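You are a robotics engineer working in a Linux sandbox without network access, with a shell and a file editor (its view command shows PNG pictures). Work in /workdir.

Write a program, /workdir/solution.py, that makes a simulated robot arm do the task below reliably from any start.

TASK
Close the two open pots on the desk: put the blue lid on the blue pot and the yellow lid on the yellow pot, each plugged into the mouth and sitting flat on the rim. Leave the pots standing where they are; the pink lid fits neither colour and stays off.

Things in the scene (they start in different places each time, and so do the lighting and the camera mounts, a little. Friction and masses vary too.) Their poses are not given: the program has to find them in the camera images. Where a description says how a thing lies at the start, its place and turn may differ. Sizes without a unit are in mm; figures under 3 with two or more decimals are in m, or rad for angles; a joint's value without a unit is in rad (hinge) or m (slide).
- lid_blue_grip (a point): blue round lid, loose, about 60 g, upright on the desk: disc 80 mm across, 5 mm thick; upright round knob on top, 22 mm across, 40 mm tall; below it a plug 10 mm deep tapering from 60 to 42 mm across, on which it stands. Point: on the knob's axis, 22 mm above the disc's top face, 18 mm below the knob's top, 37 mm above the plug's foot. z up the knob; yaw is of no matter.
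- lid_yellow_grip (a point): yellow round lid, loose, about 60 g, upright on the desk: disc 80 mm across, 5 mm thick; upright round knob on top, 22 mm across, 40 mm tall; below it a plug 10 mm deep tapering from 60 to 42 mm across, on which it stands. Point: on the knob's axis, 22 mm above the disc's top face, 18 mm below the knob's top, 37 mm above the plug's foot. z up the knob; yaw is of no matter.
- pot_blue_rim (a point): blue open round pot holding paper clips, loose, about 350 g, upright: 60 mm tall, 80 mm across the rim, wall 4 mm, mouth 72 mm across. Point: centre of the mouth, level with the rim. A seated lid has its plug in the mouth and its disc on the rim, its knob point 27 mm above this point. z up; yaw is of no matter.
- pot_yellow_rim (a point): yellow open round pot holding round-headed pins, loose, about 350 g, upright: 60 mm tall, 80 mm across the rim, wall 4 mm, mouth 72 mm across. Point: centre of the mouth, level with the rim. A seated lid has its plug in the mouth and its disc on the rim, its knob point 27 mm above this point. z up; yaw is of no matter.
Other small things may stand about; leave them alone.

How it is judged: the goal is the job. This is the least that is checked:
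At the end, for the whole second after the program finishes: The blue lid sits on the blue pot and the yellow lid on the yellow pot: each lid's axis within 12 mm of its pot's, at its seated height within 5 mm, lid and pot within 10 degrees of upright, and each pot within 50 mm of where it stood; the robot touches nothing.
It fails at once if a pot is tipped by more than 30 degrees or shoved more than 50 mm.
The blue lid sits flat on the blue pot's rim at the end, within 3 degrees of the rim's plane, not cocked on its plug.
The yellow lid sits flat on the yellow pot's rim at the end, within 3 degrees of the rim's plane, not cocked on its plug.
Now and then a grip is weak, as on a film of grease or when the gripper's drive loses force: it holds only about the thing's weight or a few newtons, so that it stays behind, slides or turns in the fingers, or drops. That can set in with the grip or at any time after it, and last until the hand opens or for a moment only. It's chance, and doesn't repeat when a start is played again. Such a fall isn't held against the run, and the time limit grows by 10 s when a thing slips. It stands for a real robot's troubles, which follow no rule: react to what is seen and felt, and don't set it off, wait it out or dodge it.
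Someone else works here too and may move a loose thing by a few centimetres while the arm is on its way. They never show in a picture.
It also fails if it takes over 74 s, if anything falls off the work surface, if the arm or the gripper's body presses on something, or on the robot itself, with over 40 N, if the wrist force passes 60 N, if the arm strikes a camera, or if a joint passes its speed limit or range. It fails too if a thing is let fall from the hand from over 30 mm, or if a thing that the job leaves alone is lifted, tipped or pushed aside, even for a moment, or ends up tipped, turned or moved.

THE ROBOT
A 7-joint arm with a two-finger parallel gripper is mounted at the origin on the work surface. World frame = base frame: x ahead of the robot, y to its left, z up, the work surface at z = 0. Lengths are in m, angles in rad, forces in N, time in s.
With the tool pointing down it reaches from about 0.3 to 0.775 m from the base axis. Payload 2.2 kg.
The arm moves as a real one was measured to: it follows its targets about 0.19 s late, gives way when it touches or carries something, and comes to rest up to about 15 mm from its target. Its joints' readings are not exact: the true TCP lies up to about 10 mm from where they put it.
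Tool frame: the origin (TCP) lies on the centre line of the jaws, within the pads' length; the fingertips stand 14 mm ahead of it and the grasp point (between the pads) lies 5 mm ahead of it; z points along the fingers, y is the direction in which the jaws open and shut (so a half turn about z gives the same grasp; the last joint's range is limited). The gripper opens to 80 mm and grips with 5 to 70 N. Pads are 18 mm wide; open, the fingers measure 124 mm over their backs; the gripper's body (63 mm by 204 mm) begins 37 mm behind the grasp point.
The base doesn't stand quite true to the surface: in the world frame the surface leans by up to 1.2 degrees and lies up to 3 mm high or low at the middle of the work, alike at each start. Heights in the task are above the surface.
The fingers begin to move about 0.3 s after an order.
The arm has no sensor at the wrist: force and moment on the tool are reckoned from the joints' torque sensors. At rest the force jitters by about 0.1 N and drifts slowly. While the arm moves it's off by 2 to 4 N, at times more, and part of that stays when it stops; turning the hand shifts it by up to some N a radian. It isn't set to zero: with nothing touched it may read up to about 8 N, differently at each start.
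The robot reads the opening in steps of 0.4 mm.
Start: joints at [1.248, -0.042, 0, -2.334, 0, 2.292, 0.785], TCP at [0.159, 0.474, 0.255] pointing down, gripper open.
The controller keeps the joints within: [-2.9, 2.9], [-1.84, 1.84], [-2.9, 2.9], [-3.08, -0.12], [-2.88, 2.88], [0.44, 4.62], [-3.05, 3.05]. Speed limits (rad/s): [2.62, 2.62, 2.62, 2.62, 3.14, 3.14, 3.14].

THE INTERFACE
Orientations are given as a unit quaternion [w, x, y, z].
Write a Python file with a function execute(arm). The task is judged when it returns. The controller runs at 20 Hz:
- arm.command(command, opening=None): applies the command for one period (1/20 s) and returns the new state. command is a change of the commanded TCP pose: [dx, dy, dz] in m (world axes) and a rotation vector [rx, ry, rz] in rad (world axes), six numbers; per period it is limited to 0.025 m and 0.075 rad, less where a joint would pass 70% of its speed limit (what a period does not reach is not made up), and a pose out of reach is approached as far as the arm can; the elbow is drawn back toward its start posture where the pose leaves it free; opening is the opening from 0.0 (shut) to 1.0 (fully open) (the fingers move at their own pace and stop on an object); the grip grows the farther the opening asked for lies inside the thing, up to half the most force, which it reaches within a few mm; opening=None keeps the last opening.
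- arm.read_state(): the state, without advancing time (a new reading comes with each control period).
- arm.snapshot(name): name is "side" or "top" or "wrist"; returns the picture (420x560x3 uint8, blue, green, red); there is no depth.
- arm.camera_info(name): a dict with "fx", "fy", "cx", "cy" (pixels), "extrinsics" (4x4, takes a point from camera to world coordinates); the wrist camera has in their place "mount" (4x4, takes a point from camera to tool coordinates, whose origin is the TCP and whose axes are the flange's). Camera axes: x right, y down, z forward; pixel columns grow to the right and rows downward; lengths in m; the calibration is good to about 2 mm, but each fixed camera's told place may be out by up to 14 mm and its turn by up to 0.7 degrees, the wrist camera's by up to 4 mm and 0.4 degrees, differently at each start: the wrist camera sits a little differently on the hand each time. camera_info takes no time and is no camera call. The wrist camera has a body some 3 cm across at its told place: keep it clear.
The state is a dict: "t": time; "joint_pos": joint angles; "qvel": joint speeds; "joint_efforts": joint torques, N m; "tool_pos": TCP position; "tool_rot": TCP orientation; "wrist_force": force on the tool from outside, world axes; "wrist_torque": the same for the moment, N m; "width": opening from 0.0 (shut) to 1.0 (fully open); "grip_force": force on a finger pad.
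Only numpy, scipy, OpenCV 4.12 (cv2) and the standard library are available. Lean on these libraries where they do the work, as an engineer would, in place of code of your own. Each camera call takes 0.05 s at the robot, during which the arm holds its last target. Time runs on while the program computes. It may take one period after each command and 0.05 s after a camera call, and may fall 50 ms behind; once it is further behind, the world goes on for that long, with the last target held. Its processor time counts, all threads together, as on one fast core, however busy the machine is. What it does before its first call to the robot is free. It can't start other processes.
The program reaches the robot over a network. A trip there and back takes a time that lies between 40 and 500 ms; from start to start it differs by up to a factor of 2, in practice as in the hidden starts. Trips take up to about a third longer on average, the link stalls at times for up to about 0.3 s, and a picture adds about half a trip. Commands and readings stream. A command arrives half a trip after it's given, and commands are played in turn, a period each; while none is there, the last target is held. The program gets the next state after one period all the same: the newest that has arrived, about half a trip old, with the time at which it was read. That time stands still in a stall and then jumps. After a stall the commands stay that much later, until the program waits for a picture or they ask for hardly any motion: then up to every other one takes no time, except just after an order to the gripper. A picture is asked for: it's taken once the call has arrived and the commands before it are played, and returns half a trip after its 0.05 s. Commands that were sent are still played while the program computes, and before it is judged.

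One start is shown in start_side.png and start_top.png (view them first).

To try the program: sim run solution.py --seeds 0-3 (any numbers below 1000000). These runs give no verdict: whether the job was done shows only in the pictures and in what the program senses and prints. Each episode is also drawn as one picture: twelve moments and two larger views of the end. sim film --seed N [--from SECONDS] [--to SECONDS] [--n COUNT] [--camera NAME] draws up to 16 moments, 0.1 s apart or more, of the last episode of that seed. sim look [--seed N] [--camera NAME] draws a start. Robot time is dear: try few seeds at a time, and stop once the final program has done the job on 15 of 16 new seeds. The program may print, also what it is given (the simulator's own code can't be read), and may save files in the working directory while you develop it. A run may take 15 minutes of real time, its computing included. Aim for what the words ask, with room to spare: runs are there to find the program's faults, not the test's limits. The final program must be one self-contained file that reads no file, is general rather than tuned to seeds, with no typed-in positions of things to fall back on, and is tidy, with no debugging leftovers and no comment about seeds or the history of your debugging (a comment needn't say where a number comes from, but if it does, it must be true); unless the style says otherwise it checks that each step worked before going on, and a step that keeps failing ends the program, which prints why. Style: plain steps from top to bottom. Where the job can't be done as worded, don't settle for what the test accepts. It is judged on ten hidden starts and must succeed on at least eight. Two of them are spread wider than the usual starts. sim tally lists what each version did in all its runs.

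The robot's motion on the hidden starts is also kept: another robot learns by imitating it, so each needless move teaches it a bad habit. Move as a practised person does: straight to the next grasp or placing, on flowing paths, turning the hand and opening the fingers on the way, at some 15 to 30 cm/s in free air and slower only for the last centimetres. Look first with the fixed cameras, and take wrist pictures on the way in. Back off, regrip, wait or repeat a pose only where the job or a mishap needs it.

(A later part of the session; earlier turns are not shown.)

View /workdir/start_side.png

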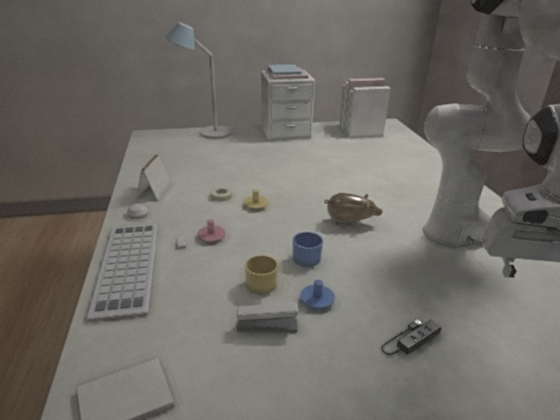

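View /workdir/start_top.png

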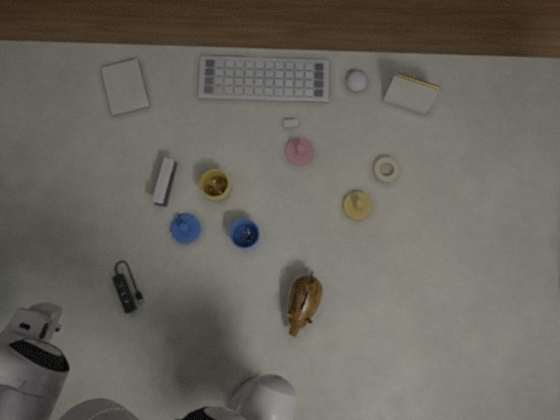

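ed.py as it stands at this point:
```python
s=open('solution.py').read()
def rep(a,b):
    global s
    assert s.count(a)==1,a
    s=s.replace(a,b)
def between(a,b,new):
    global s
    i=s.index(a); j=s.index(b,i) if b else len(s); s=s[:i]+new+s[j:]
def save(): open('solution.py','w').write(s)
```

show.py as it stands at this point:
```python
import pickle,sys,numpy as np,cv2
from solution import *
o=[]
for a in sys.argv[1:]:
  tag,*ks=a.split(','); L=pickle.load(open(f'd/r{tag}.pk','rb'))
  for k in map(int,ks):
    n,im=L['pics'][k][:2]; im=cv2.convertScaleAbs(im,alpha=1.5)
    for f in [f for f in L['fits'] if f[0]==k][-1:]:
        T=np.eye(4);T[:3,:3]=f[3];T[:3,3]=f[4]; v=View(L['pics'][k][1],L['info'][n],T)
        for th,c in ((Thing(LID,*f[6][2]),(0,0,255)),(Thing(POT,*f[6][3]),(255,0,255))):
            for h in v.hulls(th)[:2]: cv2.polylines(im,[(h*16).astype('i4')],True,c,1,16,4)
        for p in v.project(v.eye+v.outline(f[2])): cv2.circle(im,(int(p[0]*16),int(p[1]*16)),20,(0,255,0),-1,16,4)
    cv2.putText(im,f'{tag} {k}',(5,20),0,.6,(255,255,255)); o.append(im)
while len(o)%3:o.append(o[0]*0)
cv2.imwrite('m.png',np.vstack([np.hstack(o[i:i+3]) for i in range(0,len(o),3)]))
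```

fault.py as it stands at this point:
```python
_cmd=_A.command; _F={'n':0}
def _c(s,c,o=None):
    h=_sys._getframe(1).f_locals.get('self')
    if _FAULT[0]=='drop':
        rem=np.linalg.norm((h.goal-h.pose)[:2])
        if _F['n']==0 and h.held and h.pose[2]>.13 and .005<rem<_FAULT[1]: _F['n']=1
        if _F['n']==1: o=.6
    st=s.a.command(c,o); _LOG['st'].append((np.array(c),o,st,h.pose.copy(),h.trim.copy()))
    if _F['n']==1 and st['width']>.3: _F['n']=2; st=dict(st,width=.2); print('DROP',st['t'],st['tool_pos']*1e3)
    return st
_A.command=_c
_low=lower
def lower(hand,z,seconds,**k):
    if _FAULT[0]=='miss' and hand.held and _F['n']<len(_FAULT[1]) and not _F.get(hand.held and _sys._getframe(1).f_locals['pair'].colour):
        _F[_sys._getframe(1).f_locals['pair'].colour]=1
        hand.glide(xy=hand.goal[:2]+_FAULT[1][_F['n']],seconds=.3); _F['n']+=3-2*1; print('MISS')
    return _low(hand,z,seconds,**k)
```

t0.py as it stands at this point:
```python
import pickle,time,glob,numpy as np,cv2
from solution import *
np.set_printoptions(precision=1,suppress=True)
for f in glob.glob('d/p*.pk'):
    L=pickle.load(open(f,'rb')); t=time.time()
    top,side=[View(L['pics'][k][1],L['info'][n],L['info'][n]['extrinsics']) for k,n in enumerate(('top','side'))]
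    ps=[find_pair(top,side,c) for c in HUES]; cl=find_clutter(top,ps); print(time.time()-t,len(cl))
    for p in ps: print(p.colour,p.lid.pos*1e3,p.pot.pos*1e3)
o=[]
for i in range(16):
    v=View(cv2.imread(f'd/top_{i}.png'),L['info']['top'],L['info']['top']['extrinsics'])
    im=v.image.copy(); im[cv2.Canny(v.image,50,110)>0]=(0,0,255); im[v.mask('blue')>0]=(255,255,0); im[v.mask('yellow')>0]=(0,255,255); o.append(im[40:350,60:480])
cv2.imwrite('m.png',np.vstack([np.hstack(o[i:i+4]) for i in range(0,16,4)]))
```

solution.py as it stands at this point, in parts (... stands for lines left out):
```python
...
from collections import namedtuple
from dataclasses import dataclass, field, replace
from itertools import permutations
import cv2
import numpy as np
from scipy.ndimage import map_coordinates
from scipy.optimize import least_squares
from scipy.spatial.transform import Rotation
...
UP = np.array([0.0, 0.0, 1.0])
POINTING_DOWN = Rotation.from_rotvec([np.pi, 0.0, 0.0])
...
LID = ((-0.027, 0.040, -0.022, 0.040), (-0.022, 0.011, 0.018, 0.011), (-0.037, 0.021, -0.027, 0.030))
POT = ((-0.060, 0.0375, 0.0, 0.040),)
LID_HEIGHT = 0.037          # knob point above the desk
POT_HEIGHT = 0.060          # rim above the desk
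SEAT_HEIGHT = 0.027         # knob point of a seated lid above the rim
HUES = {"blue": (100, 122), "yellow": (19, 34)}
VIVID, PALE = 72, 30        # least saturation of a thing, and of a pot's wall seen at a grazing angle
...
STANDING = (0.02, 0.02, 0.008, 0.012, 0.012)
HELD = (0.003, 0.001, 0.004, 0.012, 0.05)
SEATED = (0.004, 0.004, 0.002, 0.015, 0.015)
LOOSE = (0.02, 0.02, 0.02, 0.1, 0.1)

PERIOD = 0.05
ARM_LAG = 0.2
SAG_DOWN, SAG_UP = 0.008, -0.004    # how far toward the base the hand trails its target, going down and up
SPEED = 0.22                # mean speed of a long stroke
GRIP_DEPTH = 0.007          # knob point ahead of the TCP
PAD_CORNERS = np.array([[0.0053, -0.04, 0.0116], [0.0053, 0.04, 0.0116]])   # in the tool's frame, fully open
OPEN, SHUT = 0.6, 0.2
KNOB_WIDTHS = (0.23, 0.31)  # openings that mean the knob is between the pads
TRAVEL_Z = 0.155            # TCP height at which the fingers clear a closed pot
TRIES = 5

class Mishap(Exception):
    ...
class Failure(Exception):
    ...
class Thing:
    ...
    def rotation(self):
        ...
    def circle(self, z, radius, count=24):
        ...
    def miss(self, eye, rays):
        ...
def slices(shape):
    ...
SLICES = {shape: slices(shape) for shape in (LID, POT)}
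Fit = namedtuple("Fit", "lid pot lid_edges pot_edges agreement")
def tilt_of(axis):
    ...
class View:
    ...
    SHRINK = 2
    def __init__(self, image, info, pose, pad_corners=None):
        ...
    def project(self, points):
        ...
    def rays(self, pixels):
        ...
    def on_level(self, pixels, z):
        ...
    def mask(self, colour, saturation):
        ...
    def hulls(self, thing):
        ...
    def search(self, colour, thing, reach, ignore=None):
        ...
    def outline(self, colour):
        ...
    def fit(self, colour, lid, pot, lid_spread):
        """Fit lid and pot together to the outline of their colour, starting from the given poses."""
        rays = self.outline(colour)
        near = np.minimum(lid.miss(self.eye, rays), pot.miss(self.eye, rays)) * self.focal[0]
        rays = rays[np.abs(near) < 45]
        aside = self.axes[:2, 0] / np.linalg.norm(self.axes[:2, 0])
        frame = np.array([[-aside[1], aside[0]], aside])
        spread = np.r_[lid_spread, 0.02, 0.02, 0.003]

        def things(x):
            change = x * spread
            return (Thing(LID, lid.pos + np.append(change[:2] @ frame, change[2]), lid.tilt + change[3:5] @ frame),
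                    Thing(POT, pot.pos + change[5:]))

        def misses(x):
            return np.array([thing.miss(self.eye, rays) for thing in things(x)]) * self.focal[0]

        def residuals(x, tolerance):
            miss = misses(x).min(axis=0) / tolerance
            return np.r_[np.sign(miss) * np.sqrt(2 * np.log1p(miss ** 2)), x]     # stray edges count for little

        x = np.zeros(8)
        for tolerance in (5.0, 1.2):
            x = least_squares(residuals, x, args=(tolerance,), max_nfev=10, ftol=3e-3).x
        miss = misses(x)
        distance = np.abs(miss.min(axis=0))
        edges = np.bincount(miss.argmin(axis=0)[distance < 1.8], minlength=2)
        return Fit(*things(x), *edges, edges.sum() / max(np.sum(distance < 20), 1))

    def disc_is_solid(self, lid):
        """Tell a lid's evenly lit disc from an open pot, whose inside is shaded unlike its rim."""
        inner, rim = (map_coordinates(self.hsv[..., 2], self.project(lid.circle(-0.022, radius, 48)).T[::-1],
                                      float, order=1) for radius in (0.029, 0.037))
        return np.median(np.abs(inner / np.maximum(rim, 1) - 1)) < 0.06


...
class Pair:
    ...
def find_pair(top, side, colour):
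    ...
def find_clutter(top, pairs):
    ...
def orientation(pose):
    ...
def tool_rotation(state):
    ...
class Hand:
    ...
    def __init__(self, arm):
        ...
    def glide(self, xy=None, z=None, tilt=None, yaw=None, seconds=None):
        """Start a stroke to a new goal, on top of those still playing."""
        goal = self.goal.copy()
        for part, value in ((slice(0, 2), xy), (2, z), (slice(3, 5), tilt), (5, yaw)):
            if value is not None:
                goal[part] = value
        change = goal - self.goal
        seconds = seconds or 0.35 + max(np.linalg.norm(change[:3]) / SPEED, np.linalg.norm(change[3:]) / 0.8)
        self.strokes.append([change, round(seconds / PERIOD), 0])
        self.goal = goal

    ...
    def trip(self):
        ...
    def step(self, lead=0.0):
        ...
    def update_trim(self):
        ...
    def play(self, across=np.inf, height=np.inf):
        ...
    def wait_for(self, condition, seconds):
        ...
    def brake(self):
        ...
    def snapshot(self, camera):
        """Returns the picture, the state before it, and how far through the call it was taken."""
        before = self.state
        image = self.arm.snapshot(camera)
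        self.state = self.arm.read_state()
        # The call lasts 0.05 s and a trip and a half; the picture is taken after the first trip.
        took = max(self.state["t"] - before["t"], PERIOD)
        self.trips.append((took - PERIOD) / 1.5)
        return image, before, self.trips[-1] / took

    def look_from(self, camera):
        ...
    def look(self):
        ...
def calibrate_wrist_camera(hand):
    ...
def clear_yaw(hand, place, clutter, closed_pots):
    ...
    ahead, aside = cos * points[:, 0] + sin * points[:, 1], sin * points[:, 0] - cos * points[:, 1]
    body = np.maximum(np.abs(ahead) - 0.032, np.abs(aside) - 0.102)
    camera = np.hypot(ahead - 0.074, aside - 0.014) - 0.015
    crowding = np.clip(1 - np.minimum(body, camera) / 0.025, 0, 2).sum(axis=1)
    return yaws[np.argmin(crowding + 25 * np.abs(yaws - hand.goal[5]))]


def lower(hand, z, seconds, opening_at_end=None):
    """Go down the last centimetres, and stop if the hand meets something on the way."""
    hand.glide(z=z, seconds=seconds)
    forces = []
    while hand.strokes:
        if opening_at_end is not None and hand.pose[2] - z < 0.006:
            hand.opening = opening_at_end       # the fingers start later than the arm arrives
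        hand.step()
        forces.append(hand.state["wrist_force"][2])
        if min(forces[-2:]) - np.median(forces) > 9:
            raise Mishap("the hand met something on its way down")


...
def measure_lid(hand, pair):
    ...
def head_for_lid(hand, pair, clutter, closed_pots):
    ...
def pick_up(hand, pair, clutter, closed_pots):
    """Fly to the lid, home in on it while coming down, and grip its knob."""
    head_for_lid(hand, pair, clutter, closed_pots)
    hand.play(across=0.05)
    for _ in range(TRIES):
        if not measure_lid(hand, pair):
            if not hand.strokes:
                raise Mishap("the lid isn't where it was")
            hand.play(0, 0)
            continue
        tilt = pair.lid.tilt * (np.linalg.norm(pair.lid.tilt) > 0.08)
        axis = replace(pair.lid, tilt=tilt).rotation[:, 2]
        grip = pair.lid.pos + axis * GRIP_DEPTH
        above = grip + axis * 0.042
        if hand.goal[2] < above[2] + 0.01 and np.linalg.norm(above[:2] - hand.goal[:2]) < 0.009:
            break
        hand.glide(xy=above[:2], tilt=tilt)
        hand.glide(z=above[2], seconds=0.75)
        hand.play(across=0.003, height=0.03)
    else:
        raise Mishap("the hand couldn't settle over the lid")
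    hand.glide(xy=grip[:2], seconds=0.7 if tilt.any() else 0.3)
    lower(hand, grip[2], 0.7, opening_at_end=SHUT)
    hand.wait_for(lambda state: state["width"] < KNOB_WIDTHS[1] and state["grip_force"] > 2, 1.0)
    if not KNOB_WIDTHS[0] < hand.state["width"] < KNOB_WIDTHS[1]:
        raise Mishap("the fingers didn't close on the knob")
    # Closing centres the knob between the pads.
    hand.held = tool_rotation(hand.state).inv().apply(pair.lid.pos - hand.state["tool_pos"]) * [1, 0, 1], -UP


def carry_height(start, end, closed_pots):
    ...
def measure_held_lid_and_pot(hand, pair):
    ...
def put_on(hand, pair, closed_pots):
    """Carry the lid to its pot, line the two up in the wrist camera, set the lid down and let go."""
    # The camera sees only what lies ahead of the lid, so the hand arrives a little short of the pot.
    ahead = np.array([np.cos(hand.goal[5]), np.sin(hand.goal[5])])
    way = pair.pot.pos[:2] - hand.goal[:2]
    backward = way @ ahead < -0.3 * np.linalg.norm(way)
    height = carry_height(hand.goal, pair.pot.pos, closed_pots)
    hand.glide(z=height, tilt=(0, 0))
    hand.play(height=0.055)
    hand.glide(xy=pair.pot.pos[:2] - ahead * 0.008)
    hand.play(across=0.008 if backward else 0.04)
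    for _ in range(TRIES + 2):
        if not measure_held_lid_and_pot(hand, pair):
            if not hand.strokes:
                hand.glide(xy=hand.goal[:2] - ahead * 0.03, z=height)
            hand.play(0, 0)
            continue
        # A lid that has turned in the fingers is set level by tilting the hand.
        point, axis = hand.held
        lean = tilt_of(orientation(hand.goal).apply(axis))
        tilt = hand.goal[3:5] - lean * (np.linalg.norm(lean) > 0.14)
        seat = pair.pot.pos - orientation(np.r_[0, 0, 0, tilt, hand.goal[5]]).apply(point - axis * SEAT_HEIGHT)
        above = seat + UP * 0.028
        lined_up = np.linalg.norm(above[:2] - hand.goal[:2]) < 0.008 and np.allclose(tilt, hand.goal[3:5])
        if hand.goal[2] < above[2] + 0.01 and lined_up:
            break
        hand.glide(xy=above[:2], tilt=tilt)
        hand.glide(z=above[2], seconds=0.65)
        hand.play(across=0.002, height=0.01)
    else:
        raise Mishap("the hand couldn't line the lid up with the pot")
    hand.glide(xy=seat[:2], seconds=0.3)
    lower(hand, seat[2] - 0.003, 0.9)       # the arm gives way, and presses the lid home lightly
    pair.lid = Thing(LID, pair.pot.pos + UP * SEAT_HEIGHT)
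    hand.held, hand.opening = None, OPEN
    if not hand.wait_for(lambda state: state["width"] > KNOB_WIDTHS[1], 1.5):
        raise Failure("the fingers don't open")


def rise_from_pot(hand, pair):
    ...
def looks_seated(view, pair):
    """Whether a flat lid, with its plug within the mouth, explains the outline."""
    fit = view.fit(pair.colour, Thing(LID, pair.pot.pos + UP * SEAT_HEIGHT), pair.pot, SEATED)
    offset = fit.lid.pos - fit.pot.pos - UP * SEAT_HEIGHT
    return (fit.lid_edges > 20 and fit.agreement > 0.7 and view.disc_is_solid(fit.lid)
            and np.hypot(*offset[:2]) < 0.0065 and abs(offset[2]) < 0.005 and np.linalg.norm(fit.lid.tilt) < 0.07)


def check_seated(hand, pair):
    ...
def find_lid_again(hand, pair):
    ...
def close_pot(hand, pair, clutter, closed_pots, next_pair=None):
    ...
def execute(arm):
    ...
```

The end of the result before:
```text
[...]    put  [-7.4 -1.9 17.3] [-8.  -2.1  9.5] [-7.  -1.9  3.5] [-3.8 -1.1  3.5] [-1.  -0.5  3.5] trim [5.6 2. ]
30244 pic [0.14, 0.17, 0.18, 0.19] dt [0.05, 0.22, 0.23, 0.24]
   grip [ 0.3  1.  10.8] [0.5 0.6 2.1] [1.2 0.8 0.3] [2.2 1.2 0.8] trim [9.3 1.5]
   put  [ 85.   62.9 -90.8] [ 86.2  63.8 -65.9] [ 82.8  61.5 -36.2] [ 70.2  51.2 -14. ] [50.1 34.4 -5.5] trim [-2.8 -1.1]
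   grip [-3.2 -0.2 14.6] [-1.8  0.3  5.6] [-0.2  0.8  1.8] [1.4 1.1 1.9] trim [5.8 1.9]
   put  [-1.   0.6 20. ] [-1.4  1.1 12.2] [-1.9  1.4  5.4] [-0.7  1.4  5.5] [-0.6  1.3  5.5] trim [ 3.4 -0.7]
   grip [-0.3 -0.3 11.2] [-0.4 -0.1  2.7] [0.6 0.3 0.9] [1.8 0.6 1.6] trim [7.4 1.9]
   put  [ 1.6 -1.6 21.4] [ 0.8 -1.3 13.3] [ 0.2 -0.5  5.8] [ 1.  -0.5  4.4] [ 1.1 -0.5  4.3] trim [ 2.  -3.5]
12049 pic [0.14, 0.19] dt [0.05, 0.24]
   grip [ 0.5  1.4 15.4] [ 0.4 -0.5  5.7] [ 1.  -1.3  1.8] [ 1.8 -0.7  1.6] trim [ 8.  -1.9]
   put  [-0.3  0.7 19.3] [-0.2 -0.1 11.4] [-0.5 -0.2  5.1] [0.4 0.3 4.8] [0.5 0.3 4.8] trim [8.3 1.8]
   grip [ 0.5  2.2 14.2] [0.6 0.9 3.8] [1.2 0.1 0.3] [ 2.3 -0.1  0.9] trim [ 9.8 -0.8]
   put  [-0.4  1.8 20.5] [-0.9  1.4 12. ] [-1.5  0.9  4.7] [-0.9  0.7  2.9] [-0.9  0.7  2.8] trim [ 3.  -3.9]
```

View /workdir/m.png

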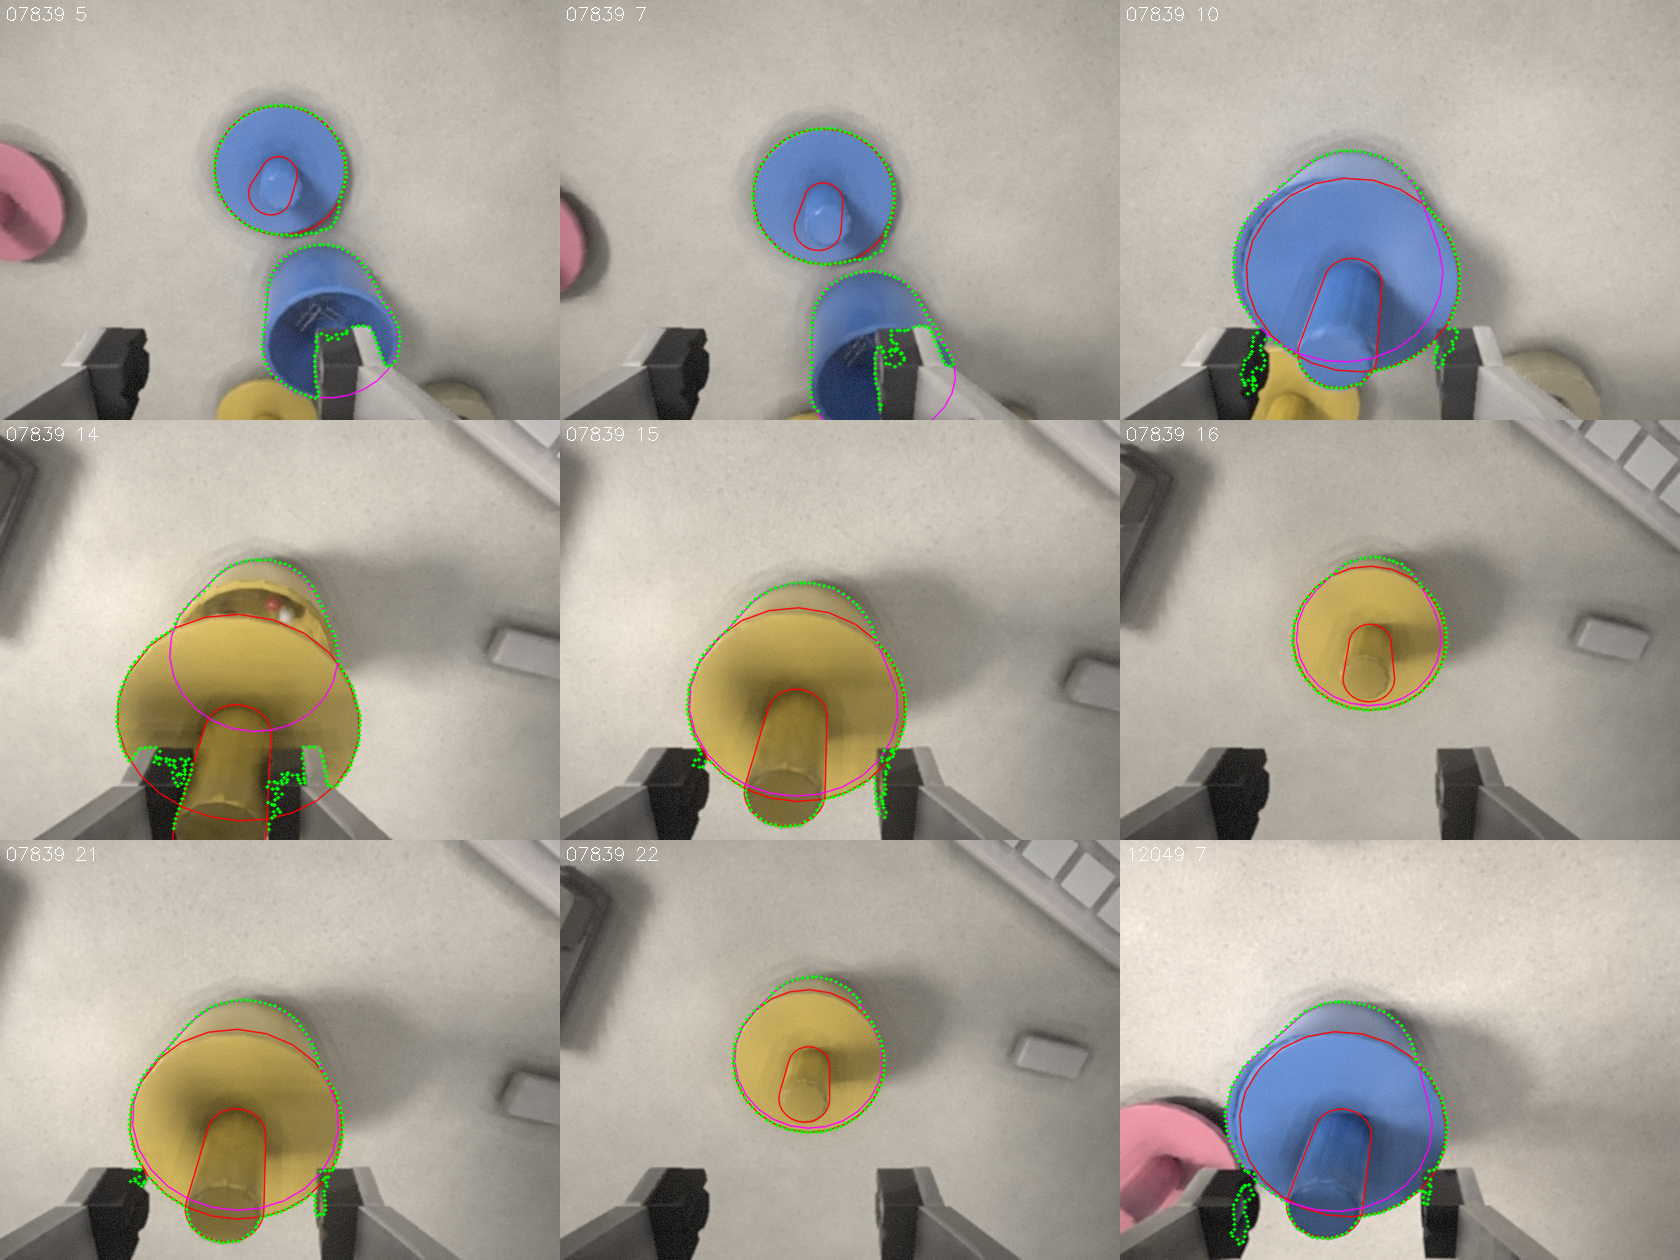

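```bash
cd /workdir; python3 - <<'E'
from ed import *
rep("for radius in (0.029, 0.037))","for radius in (0.031, 0.037))")
rep("- 1)) < 0.06","- 1)) < 0.1")
rep('''    return (fit.lid_edges > 20 and fit.agreement > 0.7 and view.disc_is_solid(fit.lid)
            and np.hypot(*offset[:2]) < 0.0065 and abs(offset[2]) < 0.005 and np.linalg.norm(fit.lid.tilt) < 0.07)''',
'''    return (fit.lid_edges > 20 and fit.agreement > 0.75 and np.hypot(*offset[:2]) < 0.0065
            and abs(offset[2]) < 0.007 and np.linalg.norm(fit.lid.tilt) < 0.07)''')
rep("0.02, 0.02, 0.003]","0.02, 0.02, 0.002]")
rep("the picture is taken after the first trip.","the picture dates from just before the first trip ends.")
rep("return image, before, self.trips[-1] / took","return image, before, max(self.trips[-1] - 0.016, 0) / took")
rep("hand.play(across=0.008 if backward else 0.04)","hand.play(across=0.008 if backward else 0.04, height=0.005)")
rep("tilt = pair.lid.tilt * (np.linalg.norm(pair.lid.tilt) > 0.08)","tilt = pair.lid.tilt * (np.linalg.norm(pair.lid.tilt) > LEANING)")
rep("(np.linalg.norm(lean) > 0.14)","(np.linalg.norm(lean) > LEANING)")
rep("TRIES = 5","LEANING = 0.16              # tilt of a lid beyond which the hand is tilted to match\nTRIES = 5")
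save()
s=open('fault.py').read()
i=s.index("def lower(")
s=s[:i]+'''def lower(hand,z,seconds,**k):
    if _FAULT[0]=='miss' and hand.held:
        c=_sys._getframe(1).f_locals['pair'].colour
        if not _F.get(c):
            _F[c]=1; hand.glide(xy=hand.goal[:2]+_FAULT[1][c=='blue'],seconds=.3); print('MISS')
    return _low(hand,z,seconds,**k)
'''
open('fault.py','w').write(s)
E
f(){ (cat solution.py tail.py fault.py; echo "_VERB=1; _FAULT=$2") > devf.py; sim run devf.py --seeds $1; }
f 11 "('miss',[(.018,0),(0,.025)])";  f 12 "('drop',.16)"
```

```text
seed 11: ran (28.37 s, 0.13 s of it while the program computed)
  peaks (forces smoothed over 0.04 s; joint_speed as a share of its limit): {'wrist_N': 8.36, 'joint_speed': 0.66}
  printed:
    log 35035
     3.08 #3 measure_l y tcp[383.9  18.  167.8] lid[429.7 -38.1  43. ] [-0.4 -0.3] pot[449.4 133.2  63.4] n 64 33 13ms
     3.62 #4 measure_l y tcp[425.8 -32.9 133.4] lid[428.9 -38.4  43.1] [ 0.2 -0.3] pot[426.7 139.7  66. ] n 80 0 12ms
     6.22 #5 measure_h y tcp[427.2  85.9 150.7] lid[427.3  62.5 142.2] [ 1.6 -2.2] pot[448.7 131.3  66.5] n 75 86 16ms
     6.72 #6 measure_h y tcp[443.8 132.  143.7] lid[435.4 128.5 139.1] [ 1.6 -2.4] pot[446.4 132.3  64.5] n 38 50 12ms
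    MISS
     8.68 #7 looks_sea y tcp[469.9 133.8 133.4] lid[459.6 125.6  93.5] [-1.4 -3.1] pot[446.3 133.1  67.2] n 20 57 20ms
    yellow: the lid doesn't sit flat on the rim
     9.28 #8 find_lid_ y tcp[471.3 126.7 182.9] lid[452.8 129.8  93.4] [ -3.7 -18.9] pot[448.2 132.7  65.4] n 40 55 20ms
     9.28 #8 find_lid_ y tcp[471.3 126.7 182.9] lid[453.  129.   92.4] [ -3.4 -17.8] pot[448.2 132.7  65.5] n 38 57 16ms
     9.28 #8 find_lid_ y tcp[471.3 126.7 182.9] lid[452.8 129.8  93.4] [ -3.7 -18.8] pot[448.2 132.7  65.4] n 40 55 16ms
     9.28 #8 looks_sea y tcp[471.3 126.7 182.9] lid[458.1 123.3  87.8] [ 0.1 -2.3] pot[448.3 132.7  65.5] n 29 54 16ms
     9.56 #9 measure_l y tcp[471.6 130.5 184.5] lid[452.5 129.2  92.7] [ -4.3 -18.9] pot[447.8 132.4  65.6] n 40 52 8ms
    10.27 #10 measure_l y tcp[442.4 132.8 148.5] lid[452.  131.9  95.2] [ -3.5 -18.4] pot[446.8 135.8  68.7] n 55 58 12ms
    12.27 #11 measure_h y tcp[444.5 124.1 143.7] lid[445.7 125.8 125.3] [ 1.5 -5.3] pot[447.3 134.9  63.8] n 36 53 8ms
    12.82 #12 measure_h y tcp[439.8 128.8 142. ] lid[438.8 127.3 139.5] [ 4.8 -0.9] pot[447.6 132.8  64.6] n 40 52 12ms
    14.77 #13 looks_sea y tcp[454.4 129.4 134.2] lid[449.5 132.2  93.2] [-0.5 -0.5] pot[447.1 133.   68.1] n 54 63 18ms
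    15.92 #14 measure_l b tcp[519.4 -95.4 163.8] lid[ 552.  -153.9   44.7] [-0.5 -0.2] pot[648.8 -96.8  68.4] n 50 67 16ms
    16.48 #15 measure_l b tcp[ 549.9 -152.9  131.3] lid[ 551.5 -154.9   41.8] [-0.2 -0.1] pot[648.4 -97.2  64. ] n 81 61 8ms
    18.77 #16 measure_h b tcp[ 597.6 -126.6  157.4] lid[ 582.2 -136.8  137.1] [ 2.5 -2.1] pot[649.2 -98.1  62.5] n 76 112 15ms
    19.27 #17 measure_h b tcp[650.6 -97.2 140.8] lid[ 643.8 -100.2  135.7] [ 0.7 -2. ] pot[646.1 -98.2  63.3] n 41 45 12ms
    MISS
    21.23 #18 looks_sea b tcp[649.1 -73.3 136. ] lid[647.9 -87.6  93.9] [2.6 0.1] pot[646.6 -96.7  65.2] n 24 35 15ms
    blue: the lid doesn't sit flat on the rim
    21.73 #19 find_lid_ b tcp[647.3 -72.6 186.4] lid[648.4 -90.5  94.7] [10.4 -3.6] pot[648.1 -98.1  63.1] n 34 49 16ms
    21.73 #19 find_lid_ b tcp[647.3 -72.6 186.4] lid[ 633.1 -100.3   46.6] [0.9 0.7] pot[648.3 -98.   63.3] n 21 55 11ms
    21.73 #19 find_lid_ b tcp[647.3 -72.6 186.4] lid[648.5 -91.   94.2] [11.6 -3.3] pot[648.1 -98.1  63.1] n 36 49 12ms
    21.73 #19 looks_sea b tcp[647.3 -72.6 186.4] lid[649.6 -87.7  93.1] [ 1.1 -0.4] pot[648.1 -98.   63.3] n 24 47 12ms
    21.99 #20 measure_l b tcp[647.  -72.6 187.3] lid[648.6 -91.2  95.2] [12.3 -3.6] pot[648.1 -98.4  63.6] n 33 48 12ms
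    22.59 #21 measure_l b tcp[ 641.7 -102.9  164.7] lid[648.4 -90.5  95. ] [13.4 -4.1] pot[647.7 -98.3  61.8] n 55 40 16ms
    24.54 #22 measure_h b tcp[ 650.7 -105.6  135. ] lid[ 649.6 -105.2  112.7] [ 7.  -1.1] pot[649.4 -97.3  63.5] n 36 47 8ms
    24.99 #23 measure_h b tcp[649.2 -99.1 143.8] lid[ 648.6 -101.5  133.7] [ 4.1 -0.8] pot[649.7 -98.6  63.5] n 41 41 11ms
    26.95 #24 looks_sea b tcp[656.9 -97.6 138. ] lid[651.8 -99.6  90.5] [-1.6  0.1] pot[648.8 -98.1  64.4] n 55 56 12ms
    Both pots are closed.
seed 11 drawn, picture: /workdir/pics/film_18_11.png
1 run
seed 12: ran (22.68 s)
  peaks (forces smoothed over 0.04 s; joint_speed as a share of its limit): {'wrist_N': 5.95, 'joint_speed': 0.2}
  printed:
    log 73147
     2.43 #3 measure_l b tcp[465.2 310.4 170.8] lid[514.6 279.6  45.4] [0.7 0.1] pot[ 404.7 -300.5   60. ] n 72 0 14ms
     2.95 #4 measure_l b tcp[513.6 279.3 133.3] lid[513.9 280.5  44.7] [ 0.8 -0.4] pot[ 404.7 -300.5   68.4] n 84 0 15ms
    DROP 7.0 [ 426.4 -192.2  152.6]
    blue: the lid slipped out of the fingers
     7.92 #5 find_lid_ b tcp[ 437.1 -199.   182.4] lid[ 410.5 -324.5   94.9] [-0.  -0.1] pot[ 407.4 -323.8   66.1] n 1 41 12ms
     7.92 #5 find_lid_ b tcp[ 437.1 -199.   182.4] lid[ 419.5 -203.7   43.3] [-1.9 -1.5] pot[ 407.4 -323.7   66.3] n 74 42 12ms
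     7.92 #5 find_lid_ b tcp[ 437.1 -199.   182.4] lid[ 419.5 -203.7   43.4] [-1.8 -1.5] pot[ 407.4 -323.7   66.3] n 74 42 12ms
     8.14 #6 measure_l b tcp[ 436.7 -194.4  185.5] lid[ 420.2 -201.4   43.7] [-1.9 -1.6] pot[ 408.  -321.8   66. ] n 70 37 12ms
     8.71 #7 measure_l b tcp[ 414.7 -201.5  127.4] lid[ 422.7 -199.5   47.1] [-1.9 -1.2] pot[ 409.7 -321.6   67.6] n 84 30 12ms
    11.32 #8 measure_h b tcp[ 406.  -319.9  153.2] lid[ 407.5 -303.8  142.4] [-1.1 -0.9] pot[ 410.5 -317.3   68.1] n 47 36 8ms
    11.80 #9 measure_h b tcp[ 411.2 -322.6  144.2] lid[ 408.8 -326.8  134.8] [-1.9 -0.2] pot[ 410.  -320.7   67.1] n 41 50 12ms
    13.77 #10 looks_sea b tcp[ 416.1 -318.7  137.5] lid[ 409.7 -318.4   94.4] [-1.8  1.1] pot[ 409.9 -319.4   68. ] n 69 47 12ms
    14.93 #11 measure_l y tcp[ 583.1 -148.7  161.6] lid[ 631.  -134.8   42. ] [-0.4  0.2] pot[685.4 190.5  60. ] n 85 0 8ms
    15.50 #12 measure_l y tcp[ 629.  -128.   123.9] lid[ 630.4 -130.8   41.6] [-0.5 -0. ] pot[685.4 190.5  65. ] n 85 0 8ms
    18.77 #13 measure_h y tcp[675.7 148.7 150.2] lid[671.7 127.2 141.5] [ 1.8 -1.8] pot[692.4 173.4  63.6] n 54 88 16ms
    19.28 #14 measure_h y tcp[692.1 177.4 137.4] lid[688.1 179.9 133.9] [ 1.2 -1.4] pot[690.5 176.7  62.1] n 46 41 12ms
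    21.26 #15 looks_sea y tcp[696.2 177.4 135. ] lid[689.8 176.6  91.8] [-0.7  0.3] pot[689.7 176.8  61.8] n 69 51 12ms
    Both pots are closed.
seed 12 drawn, picture: /workdir/pics/film_19_12.png
1 run
```

```bash
cd /workdir; python3 show.py 35035,7,8,10,11,13,18,19,22,24; python3 -c "
import pickle,numpy as np
np.set_printoptions(precision=2,suppress=True,linewidth=200)
S=pickle.load(open('d/r35035.pk','rb'))['st']
v=np.array([abs(s[2]['qvel']).max() for s in S]); i=v.argmax(); print(v.max(),S[i][2]['t'],S[i][2]['qvel'])
for s in S[i-8:i+3]: print(round(s[2]['t'],2),s[0]*1e3,s[3],s[2]['joint_pos'])"
```

View /workdir/m.png

```text
1.9976592630477834 11.9167 [-0.6  -0.22  0.82  0.    2.   -0.62 -1.78]
11.52 [-1.93 -1.18  1.86  2.68 11.83 -0.  ] [ 0.45  0.13  0.1  -0.07 -0.31  1.25] [ 0.37  0.21 -0.17 -2.57 -0.87  3.    0.6 ]
11.57 [-1.93 -1.24  2.87  4.15 18.28  0.  ] [ 0.45  0.13  0.11 -0.07 -0.3   1.25] [ 0.38  0.21 -0.17 -2.57 -0.87  3.    0.6 ]
11.62 [-1.85 -1.22  3.7   5.35 23.56  0.  ] [ 0.45  0.13  0.11 -0.06 -0.27  1.25] [ 0.38  0.21 -0.17 -2.57 -0.87  3.    0.6 ]
11.67 [-1.69 -1.13  4.35  6.28 27.66 -0.  ] [ 0.45  0.13  0.12 -0.06 -0.24  1.25] [ 0.38  0.21 -0.17 -2.57 -0.87  3.    0.6 ]
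11.72 [-1.42 -0.96  4.81  6.94 30.6  -0.  ] [ 0.45  0.13  0.12 -0.05 -0.21  1.25] [ 0.38  0.21 -0.17 -2.57 -0.84  3.    0.58]
11.77 [-1.06 -0.7   5.08  7.34 32.35  0.  ] [ 0.44  0.13  0.13 -0.04 -0.18  1.25] [ 0.37  0.21 -0.15 -2.58 -0.78  3.    0.53]
11.82 [-0.58 -0.36  5.18  7.48 32.94  0.  ] [ 0.44  0.13  0.13 -0.03 -0.15  1.25] [ 0.35  0.2  -0.13 -2.58 -0.71  2.99  0.47]
11.87 [ 0.25 -0.2   5.08  7.34 32.35 -0.  ] [ 0.44  0.13  0.14 -0.03 -0.12  1.25] [ 0.32  0.2  -0.09 -2.58 -0.61  2.97  0.39]
11.92 [-0.25 -0.44  4.81  6.94 30.6  -0.  ] [ 0.44  0.13  0.14 -0.02 -0.09  1.25] [ 0.29  0.19 -0.05 -2.59 -0.52  2.95  0.3 ]
11.97 [-0.74 -0.59  4.35  6.28 27.66 -0.  ] [ 0.44  0.13  0.14 -0.01 -0.06  1.25] [ 0.26  0.18 -0.01 -2.59 -0.42  2.91  0.21]
12.02 [-0.94 -0.5   3.7   5.35 23.56  0.  ] [ 0.44  0.13  0.15 -0.01 -0.03  1.25] [ 0.24  0.16  0.02 -2.58 -0.33  2.87  0.13]
```

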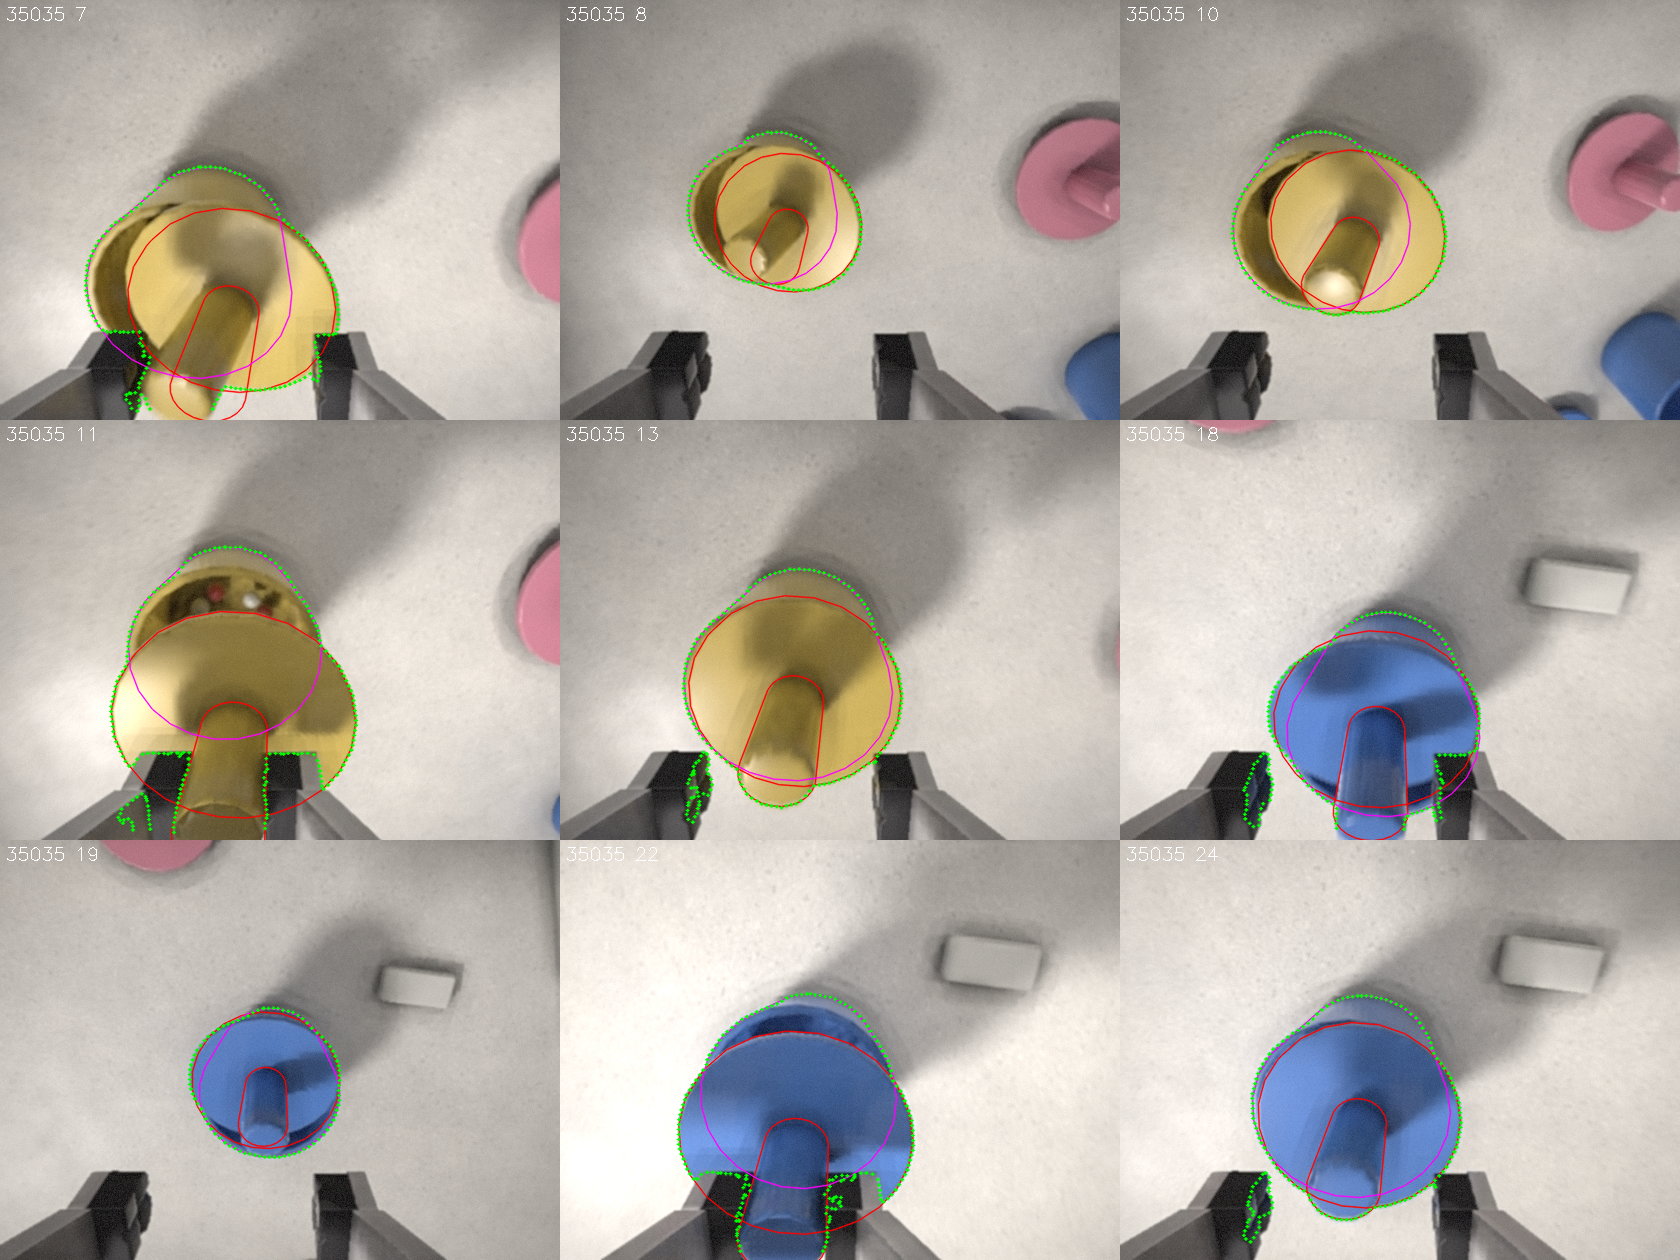

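```bash
cd /workdir; python3 - <<'E'
from ed import *
rep('''        seconds = seconds or 0.35 + max(np.linalg.norm(change[:3]) / SPEED, np.linalg.norm(change[3:]) / 0.8)
''','''        seconds = seconds or 0.35 + max(np.linalg.norm(change[:3]) / SPEED, np.linalg.norm(change[3:5]) / TILT_SPEED,
                                        abs(change[5]) / TURN_SPEED)
''')
rep("SPEED = 0.22                # mean speed of a long stroke\n","SPEED, TILT_SPEED, TURN_SPEED = 0.22, 0.35, 0.8     # mean speeds of a long stroke\n")
save()
E
for s in $(seq 16 55); do f=$(sim look --seed $s --camera top | awk '{print $2}'); cp $f d/top_$s.png;  done
cat > t4.py <<'E'
import pickle,glob
from solution import *
np.set_printoptions(precision=2,suppress=True,linewidth=200)
def bright(top,th):
    a,b=[map_coordinates(top.hsv[...,2],top.project(th.circle(th.shape[0][2],r)).T[::-1],float,order=1) for r in (.024,.06)]
    return np.median(a)/np.median(b)
for fn in glob.glob('d/r*.pk'):
    L=pickle.load(open(fn,'rb')); top,side=[View(L['pics'][k][1],L['info'][n],L['info'][n]['extrinsics']) for k,n in enumerate(('top','side'))]
    for c in HUES:
        p=find_pair(top,side,c); q=Pair(c,Thing(LID,np.r_[p.pot.pos[:2],.037]),Thing(POT,np.r_[p.lid.pos[:2],.06]))
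        print(np.array([side.search(c,x.lid,.035,x.pot)[1]+side.search(c,x.pot,.035)[1] for x in (p,q)]).round(),np.array([bright(top,p.lid),bright(top,p.pot)]),end=' | ')
    print()
o=[];B=[]
for i in range(56):
    top=View(cv2.imread(f'd/top_{i}.png'),L['info']['top'],L['info']['top']['extrinsics'])
    im=top.image.copy()
    for c in HUES:
        p=find_pair(top,side,c); b=sorted([bright(top,p.lid),bright(top,p.pot)]); B.append(b)
        for t in (p.lid,p.pot): cv2.circle(im,tuple(top.project(t.pos-UP*.02).astype(int).tolist()),20,(255,255,0) if c=='blue' else (0,255,255),2)
    o.append(cv2.resize(im[90:350,90:450],None,fx=.62,fy=.62))
B=np.array(B); print(np.sort(B[:,1]/B[:,0])[:10],B.min(0),B.max(0))
cv2.imwrite('m.png',np.vstack([np.hstack(o[i:i+8]) for i in range(0,56,8)]))
E
python3 t4.py
```

View /workdir/m.png

```text
[1378.  604.] [1.04 0.69] | [1158.  613.] [1.05 0.64] | 
[1018.  522.] [0.94 0.53] | [605. 114.] [0.95 0.47] | 
[1235.  767.] [0.99 0.62] | [1351.  776.] [0.96 0.77] | 
[1434.  780.] [0.93 0.52] | [1204.  631.] [0.98 0.45] | 
[1130.  492.] [1.06 0.57] | [1174.  496.] [1.03 0.62] | 
[1425.  713.] [0.9  0.69] | [1451.  774.] [0.99 0.67] | 
[1217.  591.] [1.07 0.51] | [1065.  569.] [1.09 0.62] | 
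[1430.  636.] [0.85 0.6 ] | [1089.  533.] [0.97 0.64] | 
[1053.  597.] [1.02 0.71] | [723. 394.] [1.02 0.7 ] | 
[961. 494.] [1.08 0.57] | [1391.  695.] [1.03 0.64] | 
[1863. 1117.] [0.97 0.47] | [853. 363.] [0.95 0.52] | 
[1445.  701.] [0.95 0.55] | [949. 459.] [0.93 0.54] | 
[788. 443.] [0.97 0.59] | [784. 642.] [0.96 0.62] | 
Traceback (most recent call last):
  File "/workdir/t4.py", line 18, in <module>
    p=find_pair(top,side,c); b=sorted([bright(top,p.lid),bright(top,p.pot)]); B.append(b)
  File "/workdir/solution.py", line 244, in find_pair
    raise Failure(f"the top camera doesn't show both the {colour} lid and the {colour} pot")
solution.Failure: the top camera doesn't show both the blue lid and the blue pot
```

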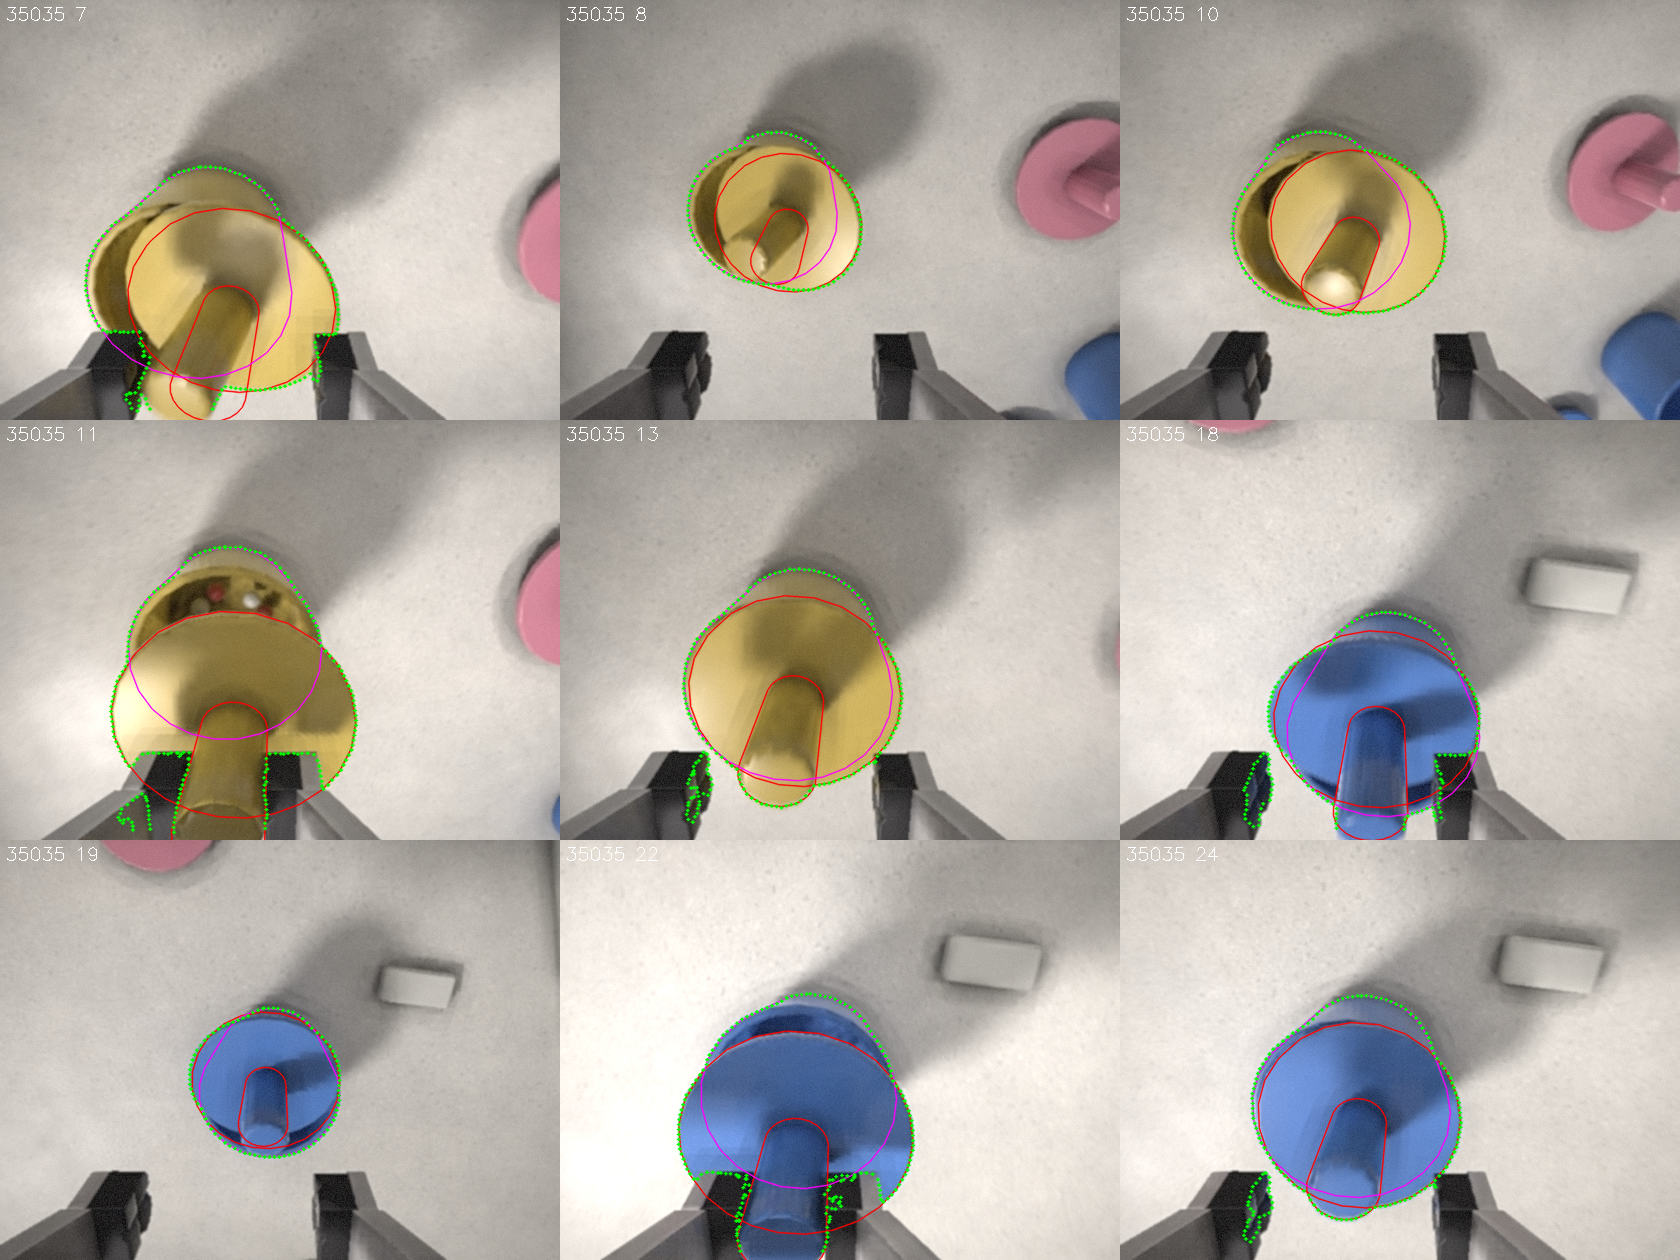

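```bash
cd /workdir; cat > t5.py <<'E'
import pickle
from solution import *
L=pickle.load(open('d/r73147.pk','rb')); side=View(L['pics'][1][1],L['info']['side'],L['info']['side']['extrinsics'])
o=[]
for i in range(56):
    im=cv2.imread(f'd/top_{i}.png'); top=View(im,L['info']['top'],L['info']['top']['extrinsics'])
    for c in HUES:
        try: find_pair(top,side,c)
        except Failure: print(i,c); o.append(np.hstack([im,cv2.cvtColor(top.hsv[...,1]*2,8),cv2.cvtColor(top.mask(c,VIVID),8)]))
cv2.imwrite('m.png',np.vstack(o[:4]))
E
python3 t5.py
```

View /workdir/m.png

```text
20 blue
```

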